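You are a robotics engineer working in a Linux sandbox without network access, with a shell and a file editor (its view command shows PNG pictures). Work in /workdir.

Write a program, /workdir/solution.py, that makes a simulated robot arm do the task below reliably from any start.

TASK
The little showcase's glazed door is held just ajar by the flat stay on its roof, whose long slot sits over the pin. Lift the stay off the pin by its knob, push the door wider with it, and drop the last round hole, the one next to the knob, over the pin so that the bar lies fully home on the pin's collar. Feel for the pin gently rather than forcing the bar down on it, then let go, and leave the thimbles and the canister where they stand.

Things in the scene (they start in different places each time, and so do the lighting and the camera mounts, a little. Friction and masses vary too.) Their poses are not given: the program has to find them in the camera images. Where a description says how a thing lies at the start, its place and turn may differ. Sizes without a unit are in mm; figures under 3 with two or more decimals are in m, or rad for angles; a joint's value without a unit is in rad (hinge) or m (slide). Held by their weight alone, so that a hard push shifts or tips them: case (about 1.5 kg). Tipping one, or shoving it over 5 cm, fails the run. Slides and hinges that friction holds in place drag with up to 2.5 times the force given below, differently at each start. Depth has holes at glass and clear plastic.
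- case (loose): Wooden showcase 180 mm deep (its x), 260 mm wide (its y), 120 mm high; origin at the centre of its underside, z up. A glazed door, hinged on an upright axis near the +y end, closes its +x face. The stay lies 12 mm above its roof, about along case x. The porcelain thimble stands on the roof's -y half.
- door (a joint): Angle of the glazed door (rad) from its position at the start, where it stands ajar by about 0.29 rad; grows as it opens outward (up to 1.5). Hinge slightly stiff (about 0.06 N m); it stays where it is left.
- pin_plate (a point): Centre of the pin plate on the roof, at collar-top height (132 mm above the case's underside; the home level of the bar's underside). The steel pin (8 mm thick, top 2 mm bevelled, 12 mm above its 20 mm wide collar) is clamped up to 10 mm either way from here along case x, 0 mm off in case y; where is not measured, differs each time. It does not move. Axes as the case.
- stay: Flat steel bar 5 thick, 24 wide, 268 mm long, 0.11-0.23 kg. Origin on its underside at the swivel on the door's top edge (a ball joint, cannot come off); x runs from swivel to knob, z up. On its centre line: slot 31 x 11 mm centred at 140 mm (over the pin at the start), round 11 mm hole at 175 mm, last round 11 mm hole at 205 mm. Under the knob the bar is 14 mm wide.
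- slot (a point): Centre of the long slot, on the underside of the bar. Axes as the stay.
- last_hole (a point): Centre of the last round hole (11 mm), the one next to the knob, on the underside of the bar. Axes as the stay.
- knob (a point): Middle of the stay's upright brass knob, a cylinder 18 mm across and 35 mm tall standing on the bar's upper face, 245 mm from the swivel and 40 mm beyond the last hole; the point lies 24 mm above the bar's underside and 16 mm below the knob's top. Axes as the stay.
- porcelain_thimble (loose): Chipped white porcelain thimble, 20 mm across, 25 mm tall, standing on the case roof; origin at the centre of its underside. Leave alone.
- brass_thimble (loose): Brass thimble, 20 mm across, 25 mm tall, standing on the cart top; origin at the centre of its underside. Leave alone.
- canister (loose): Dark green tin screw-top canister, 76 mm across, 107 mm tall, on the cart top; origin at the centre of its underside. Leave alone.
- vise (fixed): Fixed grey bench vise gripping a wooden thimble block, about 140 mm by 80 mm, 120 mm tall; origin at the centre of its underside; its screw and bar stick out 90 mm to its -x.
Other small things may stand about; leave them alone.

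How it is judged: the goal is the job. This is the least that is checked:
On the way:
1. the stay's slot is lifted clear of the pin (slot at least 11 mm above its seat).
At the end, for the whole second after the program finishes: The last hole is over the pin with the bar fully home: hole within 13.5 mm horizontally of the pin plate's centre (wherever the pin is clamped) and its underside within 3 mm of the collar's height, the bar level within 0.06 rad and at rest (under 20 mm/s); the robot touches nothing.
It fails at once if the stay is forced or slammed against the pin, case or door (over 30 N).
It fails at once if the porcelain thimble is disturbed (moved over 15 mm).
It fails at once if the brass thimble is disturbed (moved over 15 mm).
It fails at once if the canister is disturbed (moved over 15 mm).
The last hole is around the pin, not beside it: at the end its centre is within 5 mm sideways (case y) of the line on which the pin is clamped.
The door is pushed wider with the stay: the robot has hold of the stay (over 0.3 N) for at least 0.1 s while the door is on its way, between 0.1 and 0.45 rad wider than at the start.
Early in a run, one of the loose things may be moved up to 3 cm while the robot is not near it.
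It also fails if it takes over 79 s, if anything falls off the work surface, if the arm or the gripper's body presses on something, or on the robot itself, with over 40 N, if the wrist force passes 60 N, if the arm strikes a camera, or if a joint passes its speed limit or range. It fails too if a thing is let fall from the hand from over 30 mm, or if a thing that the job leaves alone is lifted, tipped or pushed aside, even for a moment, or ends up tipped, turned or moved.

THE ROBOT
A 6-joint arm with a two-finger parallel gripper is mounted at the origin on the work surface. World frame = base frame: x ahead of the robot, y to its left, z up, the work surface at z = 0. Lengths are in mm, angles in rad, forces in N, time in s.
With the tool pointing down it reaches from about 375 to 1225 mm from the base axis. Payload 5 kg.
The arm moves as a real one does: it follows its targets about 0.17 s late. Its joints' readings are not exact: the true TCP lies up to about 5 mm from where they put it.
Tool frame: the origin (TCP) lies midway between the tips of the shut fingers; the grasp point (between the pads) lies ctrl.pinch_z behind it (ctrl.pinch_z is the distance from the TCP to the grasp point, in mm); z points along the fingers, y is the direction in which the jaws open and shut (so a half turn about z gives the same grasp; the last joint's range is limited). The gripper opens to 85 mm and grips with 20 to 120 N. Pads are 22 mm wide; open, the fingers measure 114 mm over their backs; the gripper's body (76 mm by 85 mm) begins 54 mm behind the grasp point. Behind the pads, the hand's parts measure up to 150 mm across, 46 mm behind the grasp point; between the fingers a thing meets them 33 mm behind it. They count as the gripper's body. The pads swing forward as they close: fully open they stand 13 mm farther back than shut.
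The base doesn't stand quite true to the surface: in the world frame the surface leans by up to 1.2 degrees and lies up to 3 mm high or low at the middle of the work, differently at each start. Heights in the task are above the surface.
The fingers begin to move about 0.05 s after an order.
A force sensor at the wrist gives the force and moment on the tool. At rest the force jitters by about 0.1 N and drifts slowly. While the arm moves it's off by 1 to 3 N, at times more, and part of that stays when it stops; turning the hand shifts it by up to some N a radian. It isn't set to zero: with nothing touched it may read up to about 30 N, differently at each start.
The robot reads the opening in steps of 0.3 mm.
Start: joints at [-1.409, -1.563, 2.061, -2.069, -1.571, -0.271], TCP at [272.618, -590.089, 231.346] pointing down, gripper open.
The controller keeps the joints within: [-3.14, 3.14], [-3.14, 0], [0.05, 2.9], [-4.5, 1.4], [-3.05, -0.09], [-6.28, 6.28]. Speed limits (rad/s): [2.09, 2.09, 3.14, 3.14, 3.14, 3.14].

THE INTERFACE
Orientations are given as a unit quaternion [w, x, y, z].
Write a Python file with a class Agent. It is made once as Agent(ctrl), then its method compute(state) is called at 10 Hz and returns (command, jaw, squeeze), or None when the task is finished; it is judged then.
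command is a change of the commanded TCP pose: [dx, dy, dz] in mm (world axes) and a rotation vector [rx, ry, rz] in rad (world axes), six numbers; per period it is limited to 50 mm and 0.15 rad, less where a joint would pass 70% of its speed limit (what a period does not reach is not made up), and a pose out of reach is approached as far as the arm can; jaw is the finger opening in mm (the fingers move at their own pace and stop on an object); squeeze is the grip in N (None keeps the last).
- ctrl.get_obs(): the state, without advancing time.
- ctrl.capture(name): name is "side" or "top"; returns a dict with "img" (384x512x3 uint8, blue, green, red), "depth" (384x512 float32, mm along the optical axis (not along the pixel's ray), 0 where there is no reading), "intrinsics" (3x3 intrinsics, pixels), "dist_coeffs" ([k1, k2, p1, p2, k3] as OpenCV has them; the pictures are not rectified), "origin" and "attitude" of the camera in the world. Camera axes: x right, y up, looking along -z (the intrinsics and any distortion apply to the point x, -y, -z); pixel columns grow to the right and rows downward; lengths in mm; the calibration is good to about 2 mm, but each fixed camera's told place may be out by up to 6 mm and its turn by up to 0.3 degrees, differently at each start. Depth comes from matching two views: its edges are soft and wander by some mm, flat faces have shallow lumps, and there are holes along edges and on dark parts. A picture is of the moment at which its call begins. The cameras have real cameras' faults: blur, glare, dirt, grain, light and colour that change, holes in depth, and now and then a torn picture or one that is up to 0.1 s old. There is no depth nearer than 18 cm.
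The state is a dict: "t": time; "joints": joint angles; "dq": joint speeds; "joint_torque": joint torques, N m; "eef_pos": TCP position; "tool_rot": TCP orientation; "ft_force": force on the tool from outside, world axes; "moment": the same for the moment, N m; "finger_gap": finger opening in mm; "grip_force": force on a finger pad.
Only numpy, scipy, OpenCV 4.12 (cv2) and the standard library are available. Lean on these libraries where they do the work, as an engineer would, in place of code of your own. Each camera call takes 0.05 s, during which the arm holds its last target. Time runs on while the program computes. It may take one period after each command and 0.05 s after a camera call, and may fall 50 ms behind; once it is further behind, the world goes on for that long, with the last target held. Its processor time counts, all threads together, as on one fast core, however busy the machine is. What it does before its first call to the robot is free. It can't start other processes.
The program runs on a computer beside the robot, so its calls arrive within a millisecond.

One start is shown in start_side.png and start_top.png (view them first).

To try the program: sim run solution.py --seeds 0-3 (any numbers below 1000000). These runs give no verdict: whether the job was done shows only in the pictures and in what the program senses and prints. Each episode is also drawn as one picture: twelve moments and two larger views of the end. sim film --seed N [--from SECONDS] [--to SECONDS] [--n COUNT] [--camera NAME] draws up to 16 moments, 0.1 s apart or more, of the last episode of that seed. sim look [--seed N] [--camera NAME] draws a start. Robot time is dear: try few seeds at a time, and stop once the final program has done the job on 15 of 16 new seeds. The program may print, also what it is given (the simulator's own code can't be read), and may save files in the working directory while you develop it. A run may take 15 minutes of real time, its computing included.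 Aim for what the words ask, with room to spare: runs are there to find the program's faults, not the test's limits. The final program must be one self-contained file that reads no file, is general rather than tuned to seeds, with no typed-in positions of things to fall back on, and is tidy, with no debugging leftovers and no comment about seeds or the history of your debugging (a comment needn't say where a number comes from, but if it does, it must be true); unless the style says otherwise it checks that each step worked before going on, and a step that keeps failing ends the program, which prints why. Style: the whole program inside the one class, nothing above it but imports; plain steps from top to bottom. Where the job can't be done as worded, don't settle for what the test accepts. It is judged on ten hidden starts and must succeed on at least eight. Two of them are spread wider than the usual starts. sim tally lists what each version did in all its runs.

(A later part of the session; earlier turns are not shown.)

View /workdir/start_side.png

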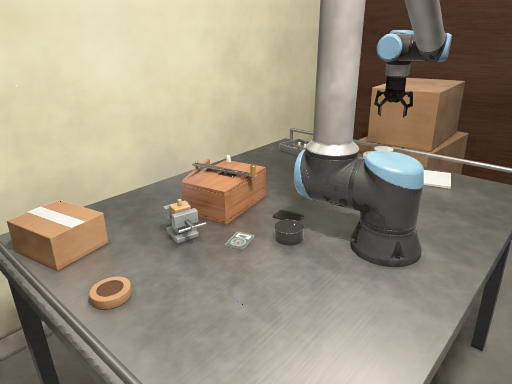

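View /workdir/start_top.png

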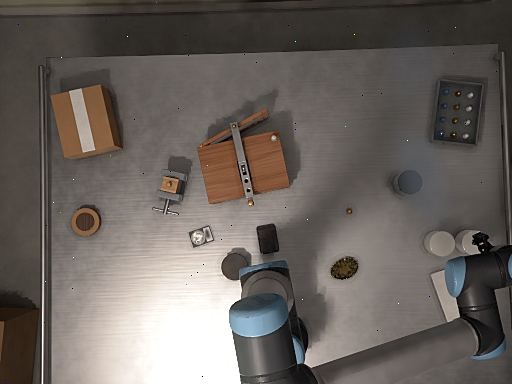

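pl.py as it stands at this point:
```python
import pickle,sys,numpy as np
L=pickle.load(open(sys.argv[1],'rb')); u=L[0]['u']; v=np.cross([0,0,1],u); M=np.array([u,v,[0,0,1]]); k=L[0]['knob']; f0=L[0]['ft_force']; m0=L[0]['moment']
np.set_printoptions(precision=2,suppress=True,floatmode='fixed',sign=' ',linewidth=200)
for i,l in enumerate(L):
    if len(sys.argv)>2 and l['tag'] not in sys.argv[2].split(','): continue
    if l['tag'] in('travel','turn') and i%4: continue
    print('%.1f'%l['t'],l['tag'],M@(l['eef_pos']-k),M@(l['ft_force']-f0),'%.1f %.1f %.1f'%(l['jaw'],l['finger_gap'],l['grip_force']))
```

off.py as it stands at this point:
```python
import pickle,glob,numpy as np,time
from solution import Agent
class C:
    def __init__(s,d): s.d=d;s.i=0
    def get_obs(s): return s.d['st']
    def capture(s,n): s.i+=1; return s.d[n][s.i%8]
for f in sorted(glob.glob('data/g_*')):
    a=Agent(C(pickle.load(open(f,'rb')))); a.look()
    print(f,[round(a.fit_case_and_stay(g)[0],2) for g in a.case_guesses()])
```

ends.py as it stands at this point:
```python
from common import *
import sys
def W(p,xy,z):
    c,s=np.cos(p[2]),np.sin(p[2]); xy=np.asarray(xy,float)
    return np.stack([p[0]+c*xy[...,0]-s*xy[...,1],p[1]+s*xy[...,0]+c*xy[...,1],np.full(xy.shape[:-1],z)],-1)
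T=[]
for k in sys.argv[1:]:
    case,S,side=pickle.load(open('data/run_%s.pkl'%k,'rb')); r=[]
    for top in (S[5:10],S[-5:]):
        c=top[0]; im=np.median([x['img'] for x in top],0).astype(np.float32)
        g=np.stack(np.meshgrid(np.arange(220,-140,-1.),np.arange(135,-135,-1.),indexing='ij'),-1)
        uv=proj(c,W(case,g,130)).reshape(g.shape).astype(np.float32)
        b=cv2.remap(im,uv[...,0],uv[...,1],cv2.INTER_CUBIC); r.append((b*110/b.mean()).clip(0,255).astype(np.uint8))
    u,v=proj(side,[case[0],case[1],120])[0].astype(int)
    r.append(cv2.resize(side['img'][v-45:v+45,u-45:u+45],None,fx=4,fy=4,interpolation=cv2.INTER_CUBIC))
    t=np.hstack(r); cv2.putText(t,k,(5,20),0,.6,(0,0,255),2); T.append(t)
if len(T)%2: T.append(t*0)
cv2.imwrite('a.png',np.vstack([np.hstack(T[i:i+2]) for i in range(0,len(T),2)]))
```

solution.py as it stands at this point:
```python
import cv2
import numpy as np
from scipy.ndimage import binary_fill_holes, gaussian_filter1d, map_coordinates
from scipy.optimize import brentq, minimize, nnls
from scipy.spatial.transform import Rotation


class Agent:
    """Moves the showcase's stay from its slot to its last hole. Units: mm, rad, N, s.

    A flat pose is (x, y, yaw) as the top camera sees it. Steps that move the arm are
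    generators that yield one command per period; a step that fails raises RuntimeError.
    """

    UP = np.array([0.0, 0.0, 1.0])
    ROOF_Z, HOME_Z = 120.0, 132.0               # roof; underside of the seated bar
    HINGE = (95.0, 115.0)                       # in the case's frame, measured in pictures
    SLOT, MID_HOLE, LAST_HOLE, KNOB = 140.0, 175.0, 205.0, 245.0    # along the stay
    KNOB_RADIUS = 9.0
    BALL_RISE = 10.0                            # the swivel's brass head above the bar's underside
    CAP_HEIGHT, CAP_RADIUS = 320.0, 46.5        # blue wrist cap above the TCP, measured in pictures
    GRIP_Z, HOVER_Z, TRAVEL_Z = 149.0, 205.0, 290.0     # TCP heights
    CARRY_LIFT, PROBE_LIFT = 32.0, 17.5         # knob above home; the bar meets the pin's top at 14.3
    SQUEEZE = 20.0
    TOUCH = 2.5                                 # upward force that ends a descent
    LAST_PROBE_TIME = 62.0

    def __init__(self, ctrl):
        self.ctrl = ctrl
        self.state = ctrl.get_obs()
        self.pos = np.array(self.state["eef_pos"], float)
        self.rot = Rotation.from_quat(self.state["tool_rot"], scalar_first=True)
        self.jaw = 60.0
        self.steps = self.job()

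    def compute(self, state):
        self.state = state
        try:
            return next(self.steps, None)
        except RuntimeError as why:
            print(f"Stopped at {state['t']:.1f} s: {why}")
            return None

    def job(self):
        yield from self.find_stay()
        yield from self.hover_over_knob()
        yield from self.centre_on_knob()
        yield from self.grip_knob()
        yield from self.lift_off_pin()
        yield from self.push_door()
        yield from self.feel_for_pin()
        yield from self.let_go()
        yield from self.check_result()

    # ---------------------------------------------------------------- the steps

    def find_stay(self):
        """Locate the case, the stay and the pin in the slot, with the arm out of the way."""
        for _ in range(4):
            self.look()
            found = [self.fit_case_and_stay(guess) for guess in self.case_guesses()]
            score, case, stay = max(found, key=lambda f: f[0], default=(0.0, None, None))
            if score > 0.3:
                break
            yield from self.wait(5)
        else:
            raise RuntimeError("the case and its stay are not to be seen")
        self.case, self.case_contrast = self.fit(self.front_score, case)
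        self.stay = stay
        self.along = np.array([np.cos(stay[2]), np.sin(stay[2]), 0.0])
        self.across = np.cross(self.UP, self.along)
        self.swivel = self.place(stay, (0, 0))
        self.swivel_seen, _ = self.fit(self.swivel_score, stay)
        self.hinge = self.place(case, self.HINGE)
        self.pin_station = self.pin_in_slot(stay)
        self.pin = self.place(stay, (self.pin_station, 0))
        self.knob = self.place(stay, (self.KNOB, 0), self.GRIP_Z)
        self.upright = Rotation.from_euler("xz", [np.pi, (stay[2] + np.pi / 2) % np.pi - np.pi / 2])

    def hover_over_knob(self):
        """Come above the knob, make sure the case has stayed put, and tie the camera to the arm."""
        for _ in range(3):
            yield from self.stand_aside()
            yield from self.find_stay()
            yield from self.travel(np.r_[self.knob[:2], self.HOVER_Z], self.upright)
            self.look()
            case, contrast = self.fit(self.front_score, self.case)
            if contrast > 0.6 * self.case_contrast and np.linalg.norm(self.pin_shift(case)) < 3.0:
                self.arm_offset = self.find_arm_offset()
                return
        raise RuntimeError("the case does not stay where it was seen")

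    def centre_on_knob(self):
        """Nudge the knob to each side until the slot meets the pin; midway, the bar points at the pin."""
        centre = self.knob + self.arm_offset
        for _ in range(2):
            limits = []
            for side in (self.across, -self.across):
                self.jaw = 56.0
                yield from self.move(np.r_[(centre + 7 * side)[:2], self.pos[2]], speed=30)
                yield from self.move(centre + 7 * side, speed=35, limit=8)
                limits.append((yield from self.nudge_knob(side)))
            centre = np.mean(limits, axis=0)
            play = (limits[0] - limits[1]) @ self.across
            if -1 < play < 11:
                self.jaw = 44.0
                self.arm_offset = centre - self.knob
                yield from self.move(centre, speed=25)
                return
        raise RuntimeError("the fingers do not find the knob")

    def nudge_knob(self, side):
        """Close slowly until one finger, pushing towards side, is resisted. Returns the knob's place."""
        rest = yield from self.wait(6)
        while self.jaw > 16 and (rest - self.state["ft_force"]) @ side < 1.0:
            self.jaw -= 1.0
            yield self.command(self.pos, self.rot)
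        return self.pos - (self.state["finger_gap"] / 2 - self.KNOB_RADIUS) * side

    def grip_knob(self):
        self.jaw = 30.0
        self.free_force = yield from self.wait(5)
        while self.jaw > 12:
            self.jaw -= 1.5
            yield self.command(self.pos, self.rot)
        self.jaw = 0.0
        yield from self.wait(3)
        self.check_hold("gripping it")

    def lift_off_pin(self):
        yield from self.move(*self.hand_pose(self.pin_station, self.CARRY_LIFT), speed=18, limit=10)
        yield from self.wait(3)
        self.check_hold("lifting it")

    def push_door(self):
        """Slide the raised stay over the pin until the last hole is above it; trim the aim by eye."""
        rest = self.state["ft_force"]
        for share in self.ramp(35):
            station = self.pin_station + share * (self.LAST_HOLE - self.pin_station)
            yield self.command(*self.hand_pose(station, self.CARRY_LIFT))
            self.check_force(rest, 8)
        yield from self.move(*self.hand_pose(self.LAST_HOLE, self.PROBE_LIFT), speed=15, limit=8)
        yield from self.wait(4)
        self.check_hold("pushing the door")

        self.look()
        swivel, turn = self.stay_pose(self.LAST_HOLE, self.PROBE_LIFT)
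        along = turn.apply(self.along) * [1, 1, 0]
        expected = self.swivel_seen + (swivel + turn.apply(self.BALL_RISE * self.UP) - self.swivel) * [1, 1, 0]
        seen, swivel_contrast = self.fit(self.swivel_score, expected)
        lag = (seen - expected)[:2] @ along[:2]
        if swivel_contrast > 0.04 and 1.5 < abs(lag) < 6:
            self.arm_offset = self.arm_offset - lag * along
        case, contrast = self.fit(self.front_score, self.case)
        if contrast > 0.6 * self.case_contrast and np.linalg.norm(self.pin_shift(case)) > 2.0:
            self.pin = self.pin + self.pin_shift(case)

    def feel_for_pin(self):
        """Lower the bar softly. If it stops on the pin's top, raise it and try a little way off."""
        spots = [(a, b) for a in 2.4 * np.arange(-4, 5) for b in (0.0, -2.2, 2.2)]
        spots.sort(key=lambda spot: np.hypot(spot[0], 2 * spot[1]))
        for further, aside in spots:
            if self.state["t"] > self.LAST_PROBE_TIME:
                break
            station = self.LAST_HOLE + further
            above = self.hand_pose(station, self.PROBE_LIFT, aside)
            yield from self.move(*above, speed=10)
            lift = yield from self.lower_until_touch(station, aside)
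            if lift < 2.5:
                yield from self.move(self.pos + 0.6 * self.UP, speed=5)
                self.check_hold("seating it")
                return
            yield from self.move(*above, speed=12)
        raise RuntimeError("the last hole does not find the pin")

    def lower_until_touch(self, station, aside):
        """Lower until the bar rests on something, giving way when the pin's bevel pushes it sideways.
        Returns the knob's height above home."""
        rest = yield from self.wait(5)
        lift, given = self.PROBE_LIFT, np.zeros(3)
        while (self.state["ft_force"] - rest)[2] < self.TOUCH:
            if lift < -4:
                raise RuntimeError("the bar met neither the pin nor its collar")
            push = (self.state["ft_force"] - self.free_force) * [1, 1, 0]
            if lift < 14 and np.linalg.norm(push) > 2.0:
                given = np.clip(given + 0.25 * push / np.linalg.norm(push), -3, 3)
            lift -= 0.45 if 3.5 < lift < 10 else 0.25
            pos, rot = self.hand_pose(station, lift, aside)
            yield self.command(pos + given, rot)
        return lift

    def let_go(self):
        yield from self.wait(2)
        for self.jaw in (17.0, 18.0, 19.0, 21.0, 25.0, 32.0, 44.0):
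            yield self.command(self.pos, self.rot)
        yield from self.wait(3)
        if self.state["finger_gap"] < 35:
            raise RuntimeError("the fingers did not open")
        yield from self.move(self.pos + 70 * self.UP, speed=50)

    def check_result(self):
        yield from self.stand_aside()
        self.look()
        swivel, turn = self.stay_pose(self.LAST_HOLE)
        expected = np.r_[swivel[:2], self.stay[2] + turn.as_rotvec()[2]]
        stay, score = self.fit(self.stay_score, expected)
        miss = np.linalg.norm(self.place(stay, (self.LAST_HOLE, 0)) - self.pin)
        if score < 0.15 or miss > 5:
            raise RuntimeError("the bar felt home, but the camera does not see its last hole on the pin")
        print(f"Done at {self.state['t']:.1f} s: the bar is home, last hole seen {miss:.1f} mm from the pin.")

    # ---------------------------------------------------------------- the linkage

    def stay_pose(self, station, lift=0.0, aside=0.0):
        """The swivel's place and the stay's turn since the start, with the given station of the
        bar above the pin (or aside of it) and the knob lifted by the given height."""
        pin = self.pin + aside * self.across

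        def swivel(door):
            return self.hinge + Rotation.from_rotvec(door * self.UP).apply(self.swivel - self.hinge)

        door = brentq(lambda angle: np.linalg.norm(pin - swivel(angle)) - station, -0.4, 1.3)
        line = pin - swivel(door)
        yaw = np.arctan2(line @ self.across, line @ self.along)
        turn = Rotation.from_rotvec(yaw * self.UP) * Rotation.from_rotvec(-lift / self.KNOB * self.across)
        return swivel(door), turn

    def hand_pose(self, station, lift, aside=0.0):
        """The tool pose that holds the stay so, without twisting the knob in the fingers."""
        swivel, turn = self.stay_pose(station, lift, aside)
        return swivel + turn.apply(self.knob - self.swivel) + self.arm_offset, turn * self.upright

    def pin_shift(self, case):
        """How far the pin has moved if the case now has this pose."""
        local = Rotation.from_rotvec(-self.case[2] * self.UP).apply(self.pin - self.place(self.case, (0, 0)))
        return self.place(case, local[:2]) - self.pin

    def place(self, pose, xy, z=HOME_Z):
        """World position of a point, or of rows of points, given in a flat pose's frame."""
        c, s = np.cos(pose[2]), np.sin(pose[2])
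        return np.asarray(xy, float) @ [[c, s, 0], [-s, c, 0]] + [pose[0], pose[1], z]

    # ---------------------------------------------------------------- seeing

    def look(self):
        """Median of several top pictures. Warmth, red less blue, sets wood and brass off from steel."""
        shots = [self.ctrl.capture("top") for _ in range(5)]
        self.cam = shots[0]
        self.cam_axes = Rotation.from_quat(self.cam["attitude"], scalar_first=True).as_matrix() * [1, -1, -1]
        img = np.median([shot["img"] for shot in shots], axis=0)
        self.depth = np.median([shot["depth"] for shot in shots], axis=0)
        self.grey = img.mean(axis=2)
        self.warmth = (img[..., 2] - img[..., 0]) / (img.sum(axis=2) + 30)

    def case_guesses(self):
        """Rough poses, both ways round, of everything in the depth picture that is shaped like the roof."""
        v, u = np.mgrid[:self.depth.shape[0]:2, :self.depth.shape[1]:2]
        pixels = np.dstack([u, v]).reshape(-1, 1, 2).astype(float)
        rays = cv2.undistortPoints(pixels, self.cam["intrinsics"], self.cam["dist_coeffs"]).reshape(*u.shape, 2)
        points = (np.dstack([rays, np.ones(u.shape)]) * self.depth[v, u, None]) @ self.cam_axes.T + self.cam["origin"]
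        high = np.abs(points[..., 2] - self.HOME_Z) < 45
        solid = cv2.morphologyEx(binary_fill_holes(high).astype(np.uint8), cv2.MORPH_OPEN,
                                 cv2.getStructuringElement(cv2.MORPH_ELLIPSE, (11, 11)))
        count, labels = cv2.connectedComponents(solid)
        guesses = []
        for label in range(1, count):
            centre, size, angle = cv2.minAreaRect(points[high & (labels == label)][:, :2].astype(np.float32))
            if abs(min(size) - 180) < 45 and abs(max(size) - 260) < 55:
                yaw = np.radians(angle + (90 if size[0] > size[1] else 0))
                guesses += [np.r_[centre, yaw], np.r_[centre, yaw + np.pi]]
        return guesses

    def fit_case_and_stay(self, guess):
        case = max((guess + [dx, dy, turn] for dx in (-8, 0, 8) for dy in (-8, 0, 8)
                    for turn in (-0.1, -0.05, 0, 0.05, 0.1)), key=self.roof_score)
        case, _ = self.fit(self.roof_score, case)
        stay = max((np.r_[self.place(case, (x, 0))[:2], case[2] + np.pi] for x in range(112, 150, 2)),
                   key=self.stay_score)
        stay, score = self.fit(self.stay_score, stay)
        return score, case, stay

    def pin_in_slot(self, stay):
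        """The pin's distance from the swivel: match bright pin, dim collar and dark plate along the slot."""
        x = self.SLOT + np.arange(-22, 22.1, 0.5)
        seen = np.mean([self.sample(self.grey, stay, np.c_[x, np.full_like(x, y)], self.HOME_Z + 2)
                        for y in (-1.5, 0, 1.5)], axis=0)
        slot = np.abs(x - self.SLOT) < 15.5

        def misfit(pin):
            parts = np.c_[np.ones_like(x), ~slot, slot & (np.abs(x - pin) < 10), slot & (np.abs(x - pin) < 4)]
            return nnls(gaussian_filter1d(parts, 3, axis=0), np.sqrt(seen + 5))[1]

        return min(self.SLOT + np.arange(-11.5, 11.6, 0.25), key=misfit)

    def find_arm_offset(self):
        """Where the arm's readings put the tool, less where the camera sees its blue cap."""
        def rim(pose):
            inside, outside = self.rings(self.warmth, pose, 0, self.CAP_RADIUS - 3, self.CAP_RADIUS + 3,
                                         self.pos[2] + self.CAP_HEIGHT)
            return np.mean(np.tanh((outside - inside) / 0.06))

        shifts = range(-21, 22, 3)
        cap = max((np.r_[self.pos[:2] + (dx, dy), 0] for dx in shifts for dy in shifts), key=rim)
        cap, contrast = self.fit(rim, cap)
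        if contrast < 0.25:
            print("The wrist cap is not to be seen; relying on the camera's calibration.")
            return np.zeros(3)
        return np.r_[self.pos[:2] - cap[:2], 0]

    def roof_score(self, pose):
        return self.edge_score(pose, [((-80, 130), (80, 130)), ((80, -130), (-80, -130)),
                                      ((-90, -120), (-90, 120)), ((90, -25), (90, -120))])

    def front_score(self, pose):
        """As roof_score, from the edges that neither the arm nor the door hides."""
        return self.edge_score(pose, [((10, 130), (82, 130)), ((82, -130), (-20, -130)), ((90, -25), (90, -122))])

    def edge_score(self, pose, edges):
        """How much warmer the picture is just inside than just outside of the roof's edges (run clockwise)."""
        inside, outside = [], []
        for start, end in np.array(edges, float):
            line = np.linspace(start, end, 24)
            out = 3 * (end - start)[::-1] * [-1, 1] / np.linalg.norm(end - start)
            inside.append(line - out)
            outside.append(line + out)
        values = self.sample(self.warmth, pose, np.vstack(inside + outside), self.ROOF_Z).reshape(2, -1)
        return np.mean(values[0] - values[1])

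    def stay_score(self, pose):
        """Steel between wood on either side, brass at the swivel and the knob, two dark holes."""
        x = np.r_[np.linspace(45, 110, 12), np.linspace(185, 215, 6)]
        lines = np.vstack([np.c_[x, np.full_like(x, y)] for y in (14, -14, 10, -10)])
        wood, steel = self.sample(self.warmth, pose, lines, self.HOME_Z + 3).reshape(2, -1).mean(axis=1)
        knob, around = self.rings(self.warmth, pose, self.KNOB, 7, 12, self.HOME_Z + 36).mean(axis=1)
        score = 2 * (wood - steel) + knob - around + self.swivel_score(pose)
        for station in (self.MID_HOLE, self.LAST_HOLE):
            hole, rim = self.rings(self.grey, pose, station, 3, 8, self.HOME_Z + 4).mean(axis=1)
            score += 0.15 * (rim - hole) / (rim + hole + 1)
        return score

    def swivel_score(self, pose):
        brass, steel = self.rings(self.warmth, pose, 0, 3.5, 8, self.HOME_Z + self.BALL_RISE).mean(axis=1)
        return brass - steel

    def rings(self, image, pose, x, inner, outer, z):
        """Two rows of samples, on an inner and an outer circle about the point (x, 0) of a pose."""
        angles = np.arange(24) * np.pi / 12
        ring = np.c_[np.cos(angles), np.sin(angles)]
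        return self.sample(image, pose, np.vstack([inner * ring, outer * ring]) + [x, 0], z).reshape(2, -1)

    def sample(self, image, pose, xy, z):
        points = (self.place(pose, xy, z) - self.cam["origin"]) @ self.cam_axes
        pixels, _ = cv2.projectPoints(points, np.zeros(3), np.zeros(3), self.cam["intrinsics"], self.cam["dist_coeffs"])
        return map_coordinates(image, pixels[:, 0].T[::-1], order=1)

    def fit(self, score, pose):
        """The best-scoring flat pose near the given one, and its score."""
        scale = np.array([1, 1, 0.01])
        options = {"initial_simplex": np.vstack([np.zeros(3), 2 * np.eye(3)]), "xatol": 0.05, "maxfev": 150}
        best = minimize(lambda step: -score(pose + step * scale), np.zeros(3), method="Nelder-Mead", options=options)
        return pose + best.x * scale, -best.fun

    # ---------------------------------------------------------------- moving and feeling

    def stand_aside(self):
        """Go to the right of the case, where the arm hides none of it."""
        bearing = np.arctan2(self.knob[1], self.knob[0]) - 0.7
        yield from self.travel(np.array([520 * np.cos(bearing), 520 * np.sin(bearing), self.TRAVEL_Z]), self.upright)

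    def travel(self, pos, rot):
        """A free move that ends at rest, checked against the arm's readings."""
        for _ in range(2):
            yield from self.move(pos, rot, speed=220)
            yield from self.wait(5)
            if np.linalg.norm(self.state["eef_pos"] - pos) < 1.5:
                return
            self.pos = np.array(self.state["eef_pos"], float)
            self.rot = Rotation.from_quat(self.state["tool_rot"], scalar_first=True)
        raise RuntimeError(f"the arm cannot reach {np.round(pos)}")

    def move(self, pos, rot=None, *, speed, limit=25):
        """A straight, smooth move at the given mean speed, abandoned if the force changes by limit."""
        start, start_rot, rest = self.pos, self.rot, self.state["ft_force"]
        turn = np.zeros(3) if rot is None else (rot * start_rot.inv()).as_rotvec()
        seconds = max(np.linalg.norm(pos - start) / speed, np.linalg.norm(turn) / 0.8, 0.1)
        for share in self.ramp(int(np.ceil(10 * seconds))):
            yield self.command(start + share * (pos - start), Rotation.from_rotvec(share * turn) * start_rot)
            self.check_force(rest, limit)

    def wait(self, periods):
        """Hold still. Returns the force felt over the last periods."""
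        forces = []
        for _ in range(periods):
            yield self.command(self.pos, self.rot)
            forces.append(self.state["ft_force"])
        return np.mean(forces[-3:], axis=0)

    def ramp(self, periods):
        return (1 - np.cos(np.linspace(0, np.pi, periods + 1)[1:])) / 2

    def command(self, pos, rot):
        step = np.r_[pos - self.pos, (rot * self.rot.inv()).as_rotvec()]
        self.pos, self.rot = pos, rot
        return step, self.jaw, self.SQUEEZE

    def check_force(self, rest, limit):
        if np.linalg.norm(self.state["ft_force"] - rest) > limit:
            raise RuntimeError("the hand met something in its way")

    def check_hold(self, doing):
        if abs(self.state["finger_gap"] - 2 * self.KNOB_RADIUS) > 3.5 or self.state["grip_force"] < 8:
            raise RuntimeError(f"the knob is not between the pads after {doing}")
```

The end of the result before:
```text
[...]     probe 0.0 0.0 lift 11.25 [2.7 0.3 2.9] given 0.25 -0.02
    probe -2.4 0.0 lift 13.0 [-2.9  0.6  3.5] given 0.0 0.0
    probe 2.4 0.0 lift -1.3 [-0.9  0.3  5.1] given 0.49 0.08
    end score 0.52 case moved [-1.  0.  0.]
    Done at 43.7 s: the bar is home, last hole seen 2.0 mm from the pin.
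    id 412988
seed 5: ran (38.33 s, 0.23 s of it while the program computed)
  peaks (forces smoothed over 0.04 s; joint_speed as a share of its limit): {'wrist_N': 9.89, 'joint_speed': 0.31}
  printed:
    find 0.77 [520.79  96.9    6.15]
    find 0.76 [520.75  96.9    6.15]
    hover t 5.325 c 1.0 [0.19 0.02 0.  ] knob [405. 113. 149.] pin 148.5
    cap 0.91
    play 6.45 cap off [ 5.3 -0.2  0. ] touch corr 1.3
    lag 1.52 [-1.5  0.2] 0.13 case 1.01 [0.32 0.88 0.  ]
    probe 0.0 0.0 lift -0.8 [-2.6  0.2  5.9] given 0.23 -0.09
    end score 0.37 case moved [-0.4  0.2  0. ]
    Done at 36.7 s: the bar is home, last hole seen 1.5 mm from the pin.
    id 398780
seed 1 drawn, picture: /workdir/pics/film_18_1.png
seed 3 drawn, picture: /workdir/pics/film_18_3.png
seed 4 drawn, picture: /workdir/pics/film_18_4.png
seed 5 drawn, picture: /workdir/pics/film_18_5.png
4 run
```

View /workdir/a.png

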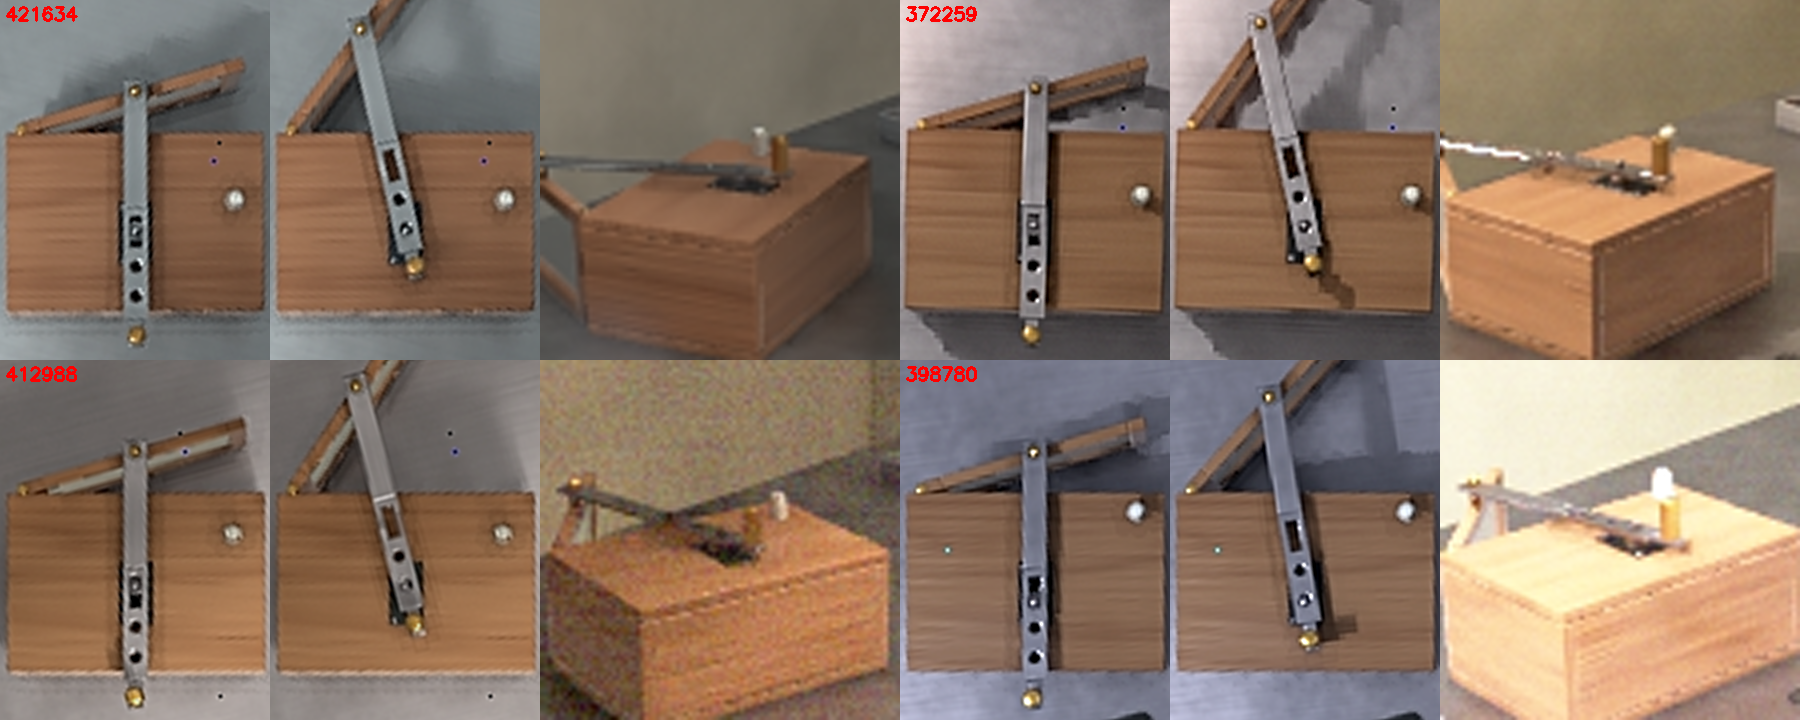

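```bash
cd /workdir; python3 pl.py data/log_412988.pkl feel_for_pin | head -135 | awk 'NR>14'|cut -c1-5,18-66; python3 pl.py data/log_412988.pkl grip_knob,centre_on_knob | awk 'NR%3==0'
```

```text
26.1  [-72.34   8.54  15.69] [ 1.35 -0.33 -0.37] 0.0 1
26.2  [-72.30   8.54  15.43] [ 1.32 -0.19 -0.45] 0.0 1
26.3  [-72.27   8.54  15.18] [ 1.40 -0.21 -0.80] 0.0 1
26.4  [-72.24   8.55  14.92] [ 1.42 -0.18 -0.92] 0.0 1
26.5  [-72.21   8.56  14.69] [ 1.50  0.12 -0.93] 0.0 1
26.6  [-72.17   8.57  14.44] [ 1.42 -0.11 -0.42] 0.0 1
26.7  [-72.16   8.57  14.20] [ 1.75 -0.14 -0.43] 0.0 1
26.8  [-72.12   8.58  13.94] [ 1.62 -0.34 -0.72] 0.0 1
26.9  [-72.07   8.58  13.69] [ 1.42 -0.38 -0.54] 0.0 1
27.0  [-72.01   8.57  13.49] [ 0.34 -0.42 -1.03] 0.0 1
27.1  [-71.97   8.58  13.30] [-0.31 -0.92 -0.93] 0.0 1
27.2  [-71.94   8.57  13.06] [-0.44 -0.83 -0.59] 0.0 1
27.3  [-71.91   8.58  12.83] [-0.42 -0.81  0.20] 0.0 1
27.4  [-71.89   8.59  12.60] [-0.01 -0.89  0.40] 0.0 1
27.5  [-71.87   8.61  12.37] [-0.05 -0.70  1.03] 0.0 1
27.6  [-71.89   8.60  12.18] [-0.50 -0.88  1.25] 0.0 1
27.7  [-71.93   8.60  11.98] [-0.83 -0.60  1.69] 0.0 1
27.8  [-71.96   8.60  11.78] [-1.19 -0.86  2.22] 0.0 1
27.9  [-71.98   8.61  11.61] [-1.43 -1.33  2.22] 0.0 1
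28.0  [-71.95   8.58  11.74] [-1.44 -1.09  0.64] 0.0 1
28.1  [-72.01   8.56  12.36] [-2.20 -1.27 -1.15] 0.0 1
28.2  [-72.13   8.56  13.49] [-1.23 -0.52 -1.54] 0.0 1
28.3  [-72.34   8.53  14.88] [-1.12 -0.04 -0.98] 0.0 1
28.4  [-72.55   8.50  16.14] [-0.78 -0.43 -0.39] 0.0 1
28.5  [-72.65   8.49  16.92] [-1.37 -0.24 -1.23] 0.0 1
28.6  [-72.43   8.49  17.29] [-1.64 -0.50 -1.21] 0.0 1
28.7  [-71.66   8.55  17.39] [-1.61 -0.26 -0.99] 0.0 1
28.8  [-70.87   8.57  17.40] [-1.45 -0.69 -1.51] 0.0 1
28.9  [-70.52   8.58  17.41] [-1.31 -0.50 -1.39] 0.0 1
29.0  [-70.42   8.59  17.42] [-1.39 -0.70 -1.41] 0.0 1
29.1  [-70.40   8.60  17.43] [-1.44 -0.95 -1.42] 0.0 1
29.2  [-70.37   8.59  17.41] [-1.50 -0.72 -1.46] 0.0 1
29.3  [-70.38   8.58  17.41] [-1.24 -0.63 -1.36] 0.0 1
29.4  [-70.35   8.59  17.28] [-1.39 -0.75 -1.43] 0.0 1
29.5  [-70.32   8.61  17.06] [-1.16 -0.43 -1.56] 0.0 1
29.6  [-70.28   8.61  16.82] [-1.13 -0.79 -1.24] 0.0 1
29.7  [-70.25   8.62  16.59] [-1.27 -0.59 -1.65] 0.0 1
29.8  [-70.21   8.62  16.33] [-1.26 -0.64 -1.61] 0.0 1
29.9  [-70.17   8.63  16.08] [-1.20 -0.27 -1.45] 0.0 1
30.0  [-70.12   8.64  15.81] [-1.33 -0.16 -1.22] 0.0 1
30.1  [-70.09   8.64  15.58] [-1.00 -0.44 -1.66] 0.0 1
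30.2  [-70.06   8.65  15.33] [-1.14 -0.72 -1.41] 0.0 1
30.3  [-70.03   8.67  15.08] [-1.03 -0.84 -1.79] 0.0 1
30.4  [-69.99   8.67  14.82] [-1.27 -0.87 -1.89] 0.0 1
30.5  [-69.95   8.68  14.57] [-1.24 -0.82 -1.56] 0.0 1
30.6  [-69.92   8.69  14.32] [-0.87 -0.99 -1.59] 0.0 1
30.7  [-69.89   8.69  14.08] [-0.96 -1.26 -1.39] 0.0 1
30.8  [-69.85   8.70  13.83] [-0.72 -0.86 -1.36] 0.0 1
30.9  [-69.84   8.72  13.61] [ 0.16 -0.90  0.33] 0.0 1
31.0  [-69.82   8.72  13.41] [ 1.54 -0.59  2.12] 0.0 1
31.1  [-69.83   8.73  13.29] [ 1.57 -0.36  3.15] 0.0 1
31.2  [-69.79   8.68  13.52] [ 0.53 -0.53  0.39] 0.0 1
31.3  [-69.90   8.68  14.42] [-0.76 -0.49 -1.30] 0.0 1
31.4  [-70.09   8.65  15.75] [-0.80 -0.64 -1.20] 0.0 1
31.5  [-70.25   8.61  16.74] [ 0.22  0.02 -0.87] 0.0 1
31.6  [-70.48   8.60  17.11] [ 1.72  0.27 -0.59] 0.0 1
31.7  [-71.26   8.54  17.22] [ 1.93 -0.07 -0.85] 0.0 1
31.8  [-72.44   8.46  17.24] [ 1.56  0.32 -0.49] 0.0 1
31.9  [-73.67   8.39  17.27] [ 1.48  0.63 -0.75] 0.0 1
32.0  [-74.49   8.35  17.27] [ 1.42 -0.15 -0.39] 0.0 1
32.1  [-74.83   8.33  17.26] [ 1.82  0.58 -0.69] 0.0 1
32.2  [-74.93   8.32  17.26] [ 1.96  0.59 -0.75] 0.0 1
32.3  [-74.96   8.31  17.26] [ 1.82  0.20 -0.98] 0.0 1
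32.4  [-74.97   8.31  17.26] [ 2.08  0.46 -0.77] 0.0 1
32.5  [-74.98   8.32  17.25] [ 2.01  0.41 -0.95] 0.0 1
32.6  [-74.96   8.33  17.11] [ 1.85  0.30 -0.70] 0.0 1
32.7  [-74.95   8.35  16.91] [ 1.45  0.15 -0.87] 0.0 1
32.8  [-74.91   8.33  16.68] [ 1.83  0.15 -0.51] 0.0 1
32.9  [-74.86   8.34  16.41] [ 1.89  0.46 -0.71] 0.0 1
33.0  [-74.83   8.35  16.18] [ 1.79  0.24 -0.75] 0.0 1
33.1  [-74.79   8.36  15.92] [ 1.85  0.31 -0.63] 0.0 1
33.2  [-74.76   8.36  15.69] [ 1.79  0.36 -0.72] 0.0 1
33.3  [-74.73   8.37  15.43] [ 1.53  0.02 -0.70] 0.0 1
33.4  [-74.69   8.38  15.17] [ 1.54  0.03 -1.09] 0.0 1
33.5  [-74.67   8.39  14.94] [ 1.28  0.05 -0.69] 0.0 1
33.6  [-74.64   8.40  14.69] [ 1.59  0.11 -0.94] 0.0 1
33.7  [-74.60   8.41  14.44] [ 1.28 -0.01 -0.81] 0.0 1
33.8  [-74.57   8.42  14.19] [ 1.39  0.04 -0.75] 0.0 1
33.9  [-74.55   8.41  13.94] [ 1.51 -0.03 -0.48] 0.0 1
34.0  [-74.51   8.41  13.69] [ 1.19  0.21 -0.82] 0.0 1
34.1  [-74.47   8.43  13.44] [ 1.28 -0.05 -0.74] 0.0 1
34.2  [-74.45   8.45  13.19] [ 1.24  0.26 -0.69] 0.0 1
34.3  [-74.41   8.45  12.94] [ 1.25  0.19 -0.76] 0.0 1
34.4  [-74.38   8.46  12.69] [ 1.57  0.24 -0.74] 0.0 1
34.5  [-74.36   8.46  12.46] [ 1.43  0.55 -0.69] 0.0 1
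34.6  [-74.32   8.47  12.18] [ 1.50  0.06 -0.41] 0.0 1
34.7  [-74.28   8.47  11.93] [ 1.61  0.18 -0.62] 0.0 1
34.8  [-74.26   8.48  11.70] [ 1.31 -0.22 -1.14] 0.0 1
34.9  [-74.21   8.50  11.51] [-0.10 -0.10 -1.19] 0.0 1
35.0  [-74.17   8.52  11.31] [-0.93 -0.50 -1.24] 0.0 1
35.1  [-74.13   8.54  11.07] [-1.03 -0.65 -1.19] 0.0 1
35.2  [-74.11   8.54  10.82] [-1.10 -0.57 -1.16] 0.0 1
35.3  [-74.08   8.54  10.58] [-0.81 -0.38 -1.46] 0.0 1
35.4  [-74.05   8.55  10.33] [-0.78 -0.42 -1.21] 0.0 1
35.5  [-74.02   8.57  10.08] [-0.77 -0.36 -1.32] 0.0 1
35.6  [-73.98   8.56   9.82] [-0.59 -0.51 -1.12] 0.0 1
35.7  [-73.94   8.58   9.46] [-0.48 -0.64 -1.45] 0.0 1
35.8  [-73.89   8.59   9.04] [-0.34 -0.51 -1.04] 0.0 1
35.9  [-73.83   8.60   8.59] [-0.47 -0.39 -0.94] 0.0 1
36.0  [-73.78   8.61   8.14] [-0.46 -0.59 -0.97] 0.0 1
36.1  [-73.73   8.63   7.68] [-0.23 -0.74 -1.18] 0.0 1
36.2  [-73.69   8.63   7.24] [-0.19 -0.76 -0.90] 0.0 1
36.3  [-73.64   8.64   6.79] [-0.09 -0.72 -1.03] 0.0 1
36.4  [-73.58   8.65   6.32] [-0.19 -0.19 -0.99] 0.0 1
36.5  [-73.54   8.66   5.88] [ 0.17 -0.40 -1.02] 0.0 1
36.6  [-73.48   8.67   5.41] [-0.21 -0.34 -0.72] 0.0 1
36.7  [-73.44   8.69   4.96] [ 0.01 -0.40 -1.11] 0.0 1
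36.8  [-73.40   8.69   4.52] [ 0.10 -0.55 -0.94] 0.0 1
36.9  [-73.35   8.69   4.06] [ 0.12 -0.26 -1.19] 0.0 1
37.0  [-73.31   8.70   3.63] [ 0.01 -0.48 -1.12] 0.0 1
37.1  [-73.27   8.72   3.27] [ 0.06  0.10 -1.38] 0.0 1
37.2  [-73.25   8.72   2.99] [ 0.22 -0.33 -1.51] 0.0 1
37.3  [-73.22   8.73   2.73] [ 0.34 -0.30 -1.23] 0.0 1
37.4  [-73.19   8.73   2.47] [ 0.48 -0.76 -1.23] 0.0 1
37.5  [-73.17   8.73   2.21] [ 0.57 -0.39 -1.11] 0.0 1
37.6  [-73.16   8.74   1.97] [ 0.30 -0.43 -1.12] 0.0 1
37.7  [-73.14   8.75   1.72] [ 0.53 -0.56 -1.23] 0.0 1
37.8  [-73.11   8.75   1.46] [ 0.55 -0.28 -1.37] 0.0 1
37.9  [-73.09   8.76   1.21] [ 0.91 -0.05 -1.44] 0.0 1
38.0  [-73.07   8.77   0.95] [ 0.93 -0.25 -1.35] 0.0 1
38.1  [-73.05   8.77   0.70] [ 0.68  0.17 -1.17] 0.0 1
5.4 centre_on_knob [  7.52   2.66  56.00] [ 0.24 -0.60  0.14] 56.0 55.9 0.0
5.7 centre_on_knob [  1.17   6.32  56.02] [-0.64  0.02  0.26] 56.0 55.9 0.0
6.0 centre_on_knob [-0.02  6.98 52.61] [-0.81  0.03  0.09] 56.0 55.9 0.0
6.3 centre_on_knob [-0.06  7.02 41.56] [-0.18  0.17  0.28] 56.0 55.9 0.0
6.6 centre_on_knob [-0.05  7.00 25.97] [-0.30 -0.64 -0.23] 56.0 55.9 0.0
6.9 centre_on_knob [-0.01  7.01 11.06] [-0.77 -0.30 -0.52] 56.0 55.9 0.0
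7.2 centre_on_knob [ 0.04  7.00  1.89] [-0.60 -0.22 -0.00] 56.0 55.9 0.0
7.5 centre_on_knob [ 0.00  7.01  0.07] [-0.71 -0.54  0.17] 56.0 55.9 0.0
7.8 centre_on_knob [-0.00  7.01  0.01] [-0.44 -0.24 -0.16] 55.0 55.9 0.0
8.1 centre_on_knob [-0.00  7.01  0.02] [-0.58 -0.39 -0.08] 52.0 53.1 0.0
8.4 centre_on_knob [-0.00  7.01  0.02] [-0.87 -0.60 -0.17] 49.0 50.1 0.0
8.7 centre_on_knob [-0.01  7.01  0.01] [-0.46 -0.38  0.04] 46.0 47.1 0.0
9.0 centre_on_knob [-0.01  7.01  0.01] [-0.70 -0.29  0.04] 43.0 44.0 0.0
9.3 centre_on_knob [-0.00  7.02  0.01] [-0.61 -0.38  0.08] 40.0 41.0 0.0
9.6 centre_on_knob [-0.00  7.01  0.01] [-0.79 -0.28  0.16] 37.0 38.0 0.0
9.9 centre_on_knob [ 0.00  7.01  0.01] [-0.55 -0.61  0.02] 34.0 34.9 0.0
10.2 centre_on_knob [-0.01  7.00  0.02] [-0.78 -0.54  0.41] 31.0 32.1 0.1
10.5 centre_on_knob [-0.01  7.00  0.02] [-0.47 -0.47  0.17] 28.0 29.1 0.1
10.8 centre_on_knob [-0.02  6.99  0.03] [-0.61 -0.68  0.76] 25.0 26.1 0.3
11.1 centre_on_knob [ 0.00  6.07  0.01] [-0.51 -0.28  0.42] 56.0 45.8 0.0
11.4 centre_on_knob [-0.01 -3.22  0.01] [ 0.49 -0.59  0.17] 56.0 55.9 0.0
11.7 centre_on_knob [-0.00 -6.86  0.01] [-0.55 -0.13 -0.12] 56.0 55.9 0.0
12.0 centre_on_knob [ 0.01 -6.99  0.00] [-0.84 -0.31 -0.27] 56.0 55.9 0.0
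12.3 centre_on_knob [ 0.00 -6.99  0.00] [-0.66 -0.23 -0.05] 53.0 54.1 0.0
12.6 centre_on_knob [-0.00 -6.99  0.01] [-0.85 -0.45  0.05] 50.0 51.1 0.0
12.9 centre_on_knob [-0.01 -6.99  0.02] [-0.64 -0.23 -0.02] 47.0 48.1 0.0
13.2 centre_on_knob [-0.00 -6.99  0.01] [-0.59 -0.06 -0.34] 44.0 45.0 0.0
13.5 centre_on_knob [ 0.00 -6.99  0.01] [-0.63 -0.42 -0.03] 41.0 42.0 0.0
13.8 centre_on_knob [ 0.01 -6.99  0.00] [-0.44 -0.40 -0.06] 38.0 39.0 0.0
14.1 centre_on_knob [-0.01 -6.99  0.01] [-0.81 -0.37 -0.11] 35.0 35.9 0.0
14.4 centre_on_knob [-0.01 -6.98  0.02] [-0.56 -0.22 -0.00] 32.0 33.1 0.1
14.7 centre_on_knob [-0.01 -6.98  0.02] [-0.40 -0.34  0.03] 29.0 30.1 0.1
15.0 centre_on_knob [-0.01 -6.99  0.02] [-0.63 -0.04 -0.02] 26.0 27.1 0.1
15.3 centre_on_knob [-0.03 -6.81  0.02] [-0.65 -0.08  0.27] 44.0 30.9 0.0
15.6 grip_knob [-0.01 -1.45  0.02] [-0.45  0.07 -0.02] 30.0 38.2 0.0
15.9 grip_knob [ 0.00 -0.03  0.00] [-0.32 -0.13  0.42] 30.0 30.1 0.0
16.2 grip_knob [-0.00  0.02  0.01] [-0.23 -0.13  0.56] 25.5 27.1 0.0
16.5 grip_knob [-0.01  0.01  0.02] [-0.23  0.02  0.42] 21.0 22.5 0.0
16.8 grip_knob [-0.01  0.00  0.02] [-0.25 -0.04  0.58] 16.5 18.0 1.1
17.1 grip_knob [-0.02  0.03  0.06] [ 0.93  0.44  2.15] 12.0 17.2 19.8
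17.4 grip_knob [-0.01  0.03  0.04] [ 1.01  0.16  2.00] 0.0 17.2 19.8
```

```bash
cd /workdir; python3 - <<'E'
s=open('solution.py').read()
def rep(a,b):
    global s
    assert s.count(a)==1,a
    s=s.replace(a,b)
a=s.index("    def case_guesses"); b=s.index("    def fit_case_and_stay")
s=s[:a]+'''    def case_guesses(self):
        """Rough poses, both ways round, of the two places where the depth picture looks most like the roof."""
        cell = 8.0
        grid = cell * np.mgrid[0:160, -90:91].transpose(1, 2, 0)
        xy, world = grid.reshape(-1, 2), np.zeros(3)
        level = (self.place(world, xy, self.HOME_Z) - self.cam["origin"]) @ self.cam_axes[:, 2]
        high = np.abs(self.sample(self.depth, world, xy, self.HOME_Z) - level) < 45
        high = high.reshape(grid.shape[:2]).astype(np.float32)
        patch = cell * np.mgrid[-24:25, -24:25].transpose(1, 2, 0)
        yaws = np.radians(np.arange(0, 180, 5))
        match = []
        for yaw in yaws:
            beyond = np.max(np.abs(self.place((0, 0, -yaw), patch)[..., :2]) - (90, 130), axis=2)
            match.append(cv2.filter2D(high, -1, (beyond < 0) - 1.0 * ((beyond >= 0) & (beyond < 24))))
        match, guesses = np.array(match), []
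        for _ in range(2):
            k, i, j = np.unravel_index(match.argmax(), match.shape)
            guesses += [np.r_[grid[i, j], yaws[k]], np.r_[grid[i, j], yaws[k] - np.pi]]
            match[:, np.linalg.norm(grid - grid[i, j], axis=2) < 150] = -np.inf
        return guesses

'''+s[b:]
rep("binary_fill_holes, ","")
rep('''            score, case, stay = max(found, key=lambda f: f[0], default=(0.0, None, None))''','''            score, case, stay = max(found, key=lambda f: f[0])''')
rep('''    TOUCH = 2.5                                 # upward force that ends a descent
''','''    TOUCH, BEVEL_TOUCH = 2.5, 4.5               # upward force that ends a descent; once below the pin's top
''')
rep("[2] < self.TOUCH:","[2] < (self.BEVEL_TOUCH if 2.5 < lift < 12.4 else self.TOUCH):")
rep("2.4 * np.arange(-4, 5)","2.6 * np.arange(4, -5, -1)")
rep("(0.0, -2.2, 2.2)","(0.0, -2.4, 2.4)")
open('solution.py','w').write(s)
E
cat >> off.py <<'E'
    t=time.process_time(); g=a.case_guesses(); t1=time.process_time(); r=[a.fit_case_and_stay(x) for x in g]; print(np.round(g[0],2),max(r,key=lambda f:f[0])[1].round(2),t1-t,time.process_time()-t1)
E
python3 off.py && python3 mkdev.py && sim run dev.py --seeds 100-105 | tee out.txt; python3 ends.py $(awk '$1=="id"{print $2}' out.txt)
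```

View /workdir/a.png

```text
data/g_372259.pkl [np.float64(1.02), np.float64(0.44), np.float64(0.01), np.float64(0.02)]
[568.   8.   0.] [5.6613e+02 1.2470e+01 6.0000e-02] 0.058195014999999906 0.15313932799999996
data/g_392367.pkl [np.float64(0.46), np.float64(0.97), np.float64(0.09), np.float64(0.04)]
[536.    56.     2.88] [ 5.3442e+02  5.8820e+01 -2.4000e-01] 0.05867654499999997 0.15988804300000004
data/g_398780.pkl [np.float64(0.31), np.float64(0.77), np.float64(0.06), np.float64(0.05)]
[520.    96.     2.97] [ 5.2082e+02  9.6880e+01 -1.3000e-01] 0.056674462999999786 0.15001924600000027
data/g_406283.pkl [np.float64(0.31), np.float64(0.74), np.float64(0.03), np.float64(0.02)]
[544.    16.     2.79] [ 5.4127e+02  1.6620e+01 -2.9000e-01] 0.05836521500000025 0.14774779399999982
data/g_412988.pkl [np.float64(0.42), np.float64(0.95), np.float64(0.12), np.float64(0.13)]
[576.     8.     2.88] [ 5.7638e+02  6.8900e+00 -2.6000e-01] 0.05671657399999974 0.14568167200000026
data/g_421634.pkl [np.float64(0.86), np.float64(0.37), np.float64(0.04), np.float64(0.01)]
[ 6.0e+02 -2.4e+01  2.6e-01] [ 6.027e+02 -2.012e+01  2.700e-01] 0.057022914000000036 0.17056088099999966
seed 100: ran (41.77 s, 0.57 s of it while the program computed)
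  peaks (forces smoothed over 0.04 s; joint_speed as a share of its limit): {'wrist_N': 4.55, 'joint_speed': 0.31}
  printed:
    find 1.06 [ 5.4839e+02  3.3820e+01 -2.7000e-01]
    find 1.04 [ 5.4834e+02  3.4140e+01 -2.7000e-01]
    hover t 5.3667 c 1.13 [-0.12  1.26  0.  ] knob [435.  67. 149.] pin 137.25
    cap 0.98
    play 6.45 cap off [6.9 9.2 0. ] touch corr -1.3
    lag 1.49 [-1.5  0.6] 0.17 case 1.11 [-2.06  0.47  0.  ]
    probe 0.0 0.0 lift 12.5 [-2.4 -0.1  3.2] given 0.0 0.0
    probe 2.6 0.0 lift -1.05 [-0.3  0.1  3.3] given 0.24 0.08
    end score 0.49 case moved [0.  0.3 0. ]
    Done at 40.2 s: the bar is home, last hole seen 1.4 mm from the pin.
    id 437168
seed 101: ran (37.88 s, 0.58 s of it while the program computed)
  peaks (forces smoothed over 0.04 s; joint_speed as a share of its limit): {'wrist_N': 4.73, 'joint_speed': 0.32}
  printed:
    find 0.98 [ 6.3859e+02 -1.8120e+01  6.0000e-02]
    find 0.98 [ 6.3839e+02 -1.8360e+01  6.0000e-02]
    hover t 5.2833 c 1.0 [1.23 0.4  0.  ] knob [521. -25. 149.] pin 130.0
    cap 0.98
    play 7.46 cap off [1.6 0.9 0. ] touch corr -2.3
    lag 0.81 [-1.2  1.1] 0.21 case 0.97 [-0.49 -0.75  0.  ]
    probe 0.0 0.0 lift 0.95 [-1.   0.4  2.8] given 0.0 0.0
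    end score 0.54 case moved [-1.1 -0.3  0. ]
    Done at 36.3 s: the bar is home, last hole seen 1.5 mm from the pin.
    id 364722
seed 102: ran (38.78 s, 0.57 s of it while the program computed)
  peaks (forces smoothed over 0.04 s; joint_speed as a share of its limit): {'wrist_N': 5.26, 'joint_speed': 0.32}
  printed:
    find 0.93 [ 5.9238e+02  2.9270e+01 -1.1000e-01]
    find 0.93 [ 5.9243e+02  2.9320e+01 -1.1000e-01]
    hover t 5.375 c 1.01 [-0.05 -0.01  0.  ] knob [480.  42. 149.] pin 129.5
    cap 0.95
    play 7.46 cap off [-2.5 -5.   0. ] touch corr 1.3
    lag 1.15 [-1.1 -0.7] 0.16 case 1.01 [-0.14  0.01  0.  ]
    probe 0.0 0.0 lift -0.8 [-0.8 -0.2  3.1] given 0.0 0.0
    end score 0.49 case moved [-0.2 -0.   0. ]
    Done at 37.2 s: the bar is home, last hole seen 3.2 mm from the pin.
    id 396464
seed 103: ran (38.6 s, 0.6 s of it while the program computed)
  peaks (forces smoothed over 0.04 s; joint_speed as a share of its limit): {'wrist_N': 6.39, 'joint_speed': 0.33}
  printed:
    find 0.85 [ 5.444e+02 -4.006e+01  2.100e-01]
    find 0.8 [ 5.4422e+02 -4.0500e+01  2.1000e-01]
    hover t 5.4 c 1.02 [0.04 0.85 0.  ] knob [429. -65. 149.] pin 138.0
    cap 0.95
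    play 6.95 cap off [  4.  -12.9   0. ] touch corr -1.0
    lag 1.35 [-1.5 -0. ] 0.14 case 1.03 [-0.42  0.21  0.  ]
    probe 0.0 0.0 lift -0.05 [-0.4  0.5  4.5] given -0.54 -0.51
    end score 0.43 case moved [-0.1  0.1  0. ]
    Done at 37.0 s: the bar is home, last hole seen 0.9 mm from the pin.
    id 390247
seed 104: ran (38.75 s, 0.55 s of it while the program computed)
  peaks (forces smoothed over 0.04 s; joint_speed as a share of its limit): {'wrist_N': 5.06, 'joint_speed': 0.31}
  printed:
    find 1.03 [ 6.0207e+02 -1.6270e+01 -2.2000e-01]
    find 1.01 [ 6.0267e+02 -1.6370e+01 -2.2000e-01]
    hover t 5.15 c 1.0 [0.4  0.12 0.  ] knob [489.   9. 149.] pin 139.5
    cap 0.98
    play 6.95 cap off [ 9.3 -1.8  0. ] touch corr -0.5
    lag 2.08 [-2.1  0.5] 0.19 case 1.03 [-0.6  -0.32  0.  ]
    probe 0.0 0.0 lift -1.3 [-0.9 -0.6  2.6] given 0.0 0.0
    end score 0.54 case moved [-0.3 -0.   0. ]
    Done at 37.1 s: the bar is home, last hole seen 0.9 mm from the pin.
    id 440325
seed 105: ran (47.63 s, 0.53 s of it while the program computed)
  peaks (forces smoothed over 0.04 s; joint_speed as a share of its limit): {'wrist_N': 5.09, 'joint_speed': 0.31}
  printed:
    find 0.71 [5.9734e+02 1.3187e+02 1.0000e-02]
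    find 0.72 [5.9729e+02 1.3199e+02 1.0000e-02]
    hover t 5.7333 c 1.01 [0. 0. 0.] knob [483. 133. 149.] pin 136.5
    cap 0.96
    play 6.95 cap off [-7.4 -9.4  0. ] touch corr 2.0
    lag 1.91 [-1.5 -2. ] 0.1 case 1.05 [-0.2   0.03  0.  ]
    probe 0.0 0.0 lift 10.0 [-2.   1.4  5.2] given 0.48 0.05
    probe 2.6 0.0 lift 12.0 [-1.1  0.4  4.6] given 0.24 0.07
    probe -2.6 0.0 lift -1.05 [-3.2 -0.6  3.1] given 0.0 0.0
    end score 0.39 case moved [0. 0. 0.]
    Done at 46.0 s: the bar is home, last hole seen 1.3 mm from the pin.
    id 412427
seed 100 drawn, picture: /workdir/pics/film_24_100.png
seed 101 drawn, picture: /workdir/pics/film_24_101.png
seed 102 drawn, picture: /workdir/pics/film_24_102.png
seed 103 drawn, picture: /workdir/pics/film_24_103.png
seed 104 drawn, picture: /workdir/pics/film_24_104.png
seed 105 drawn, picture: /workdir/pics/film_24_105.png
6 run
```

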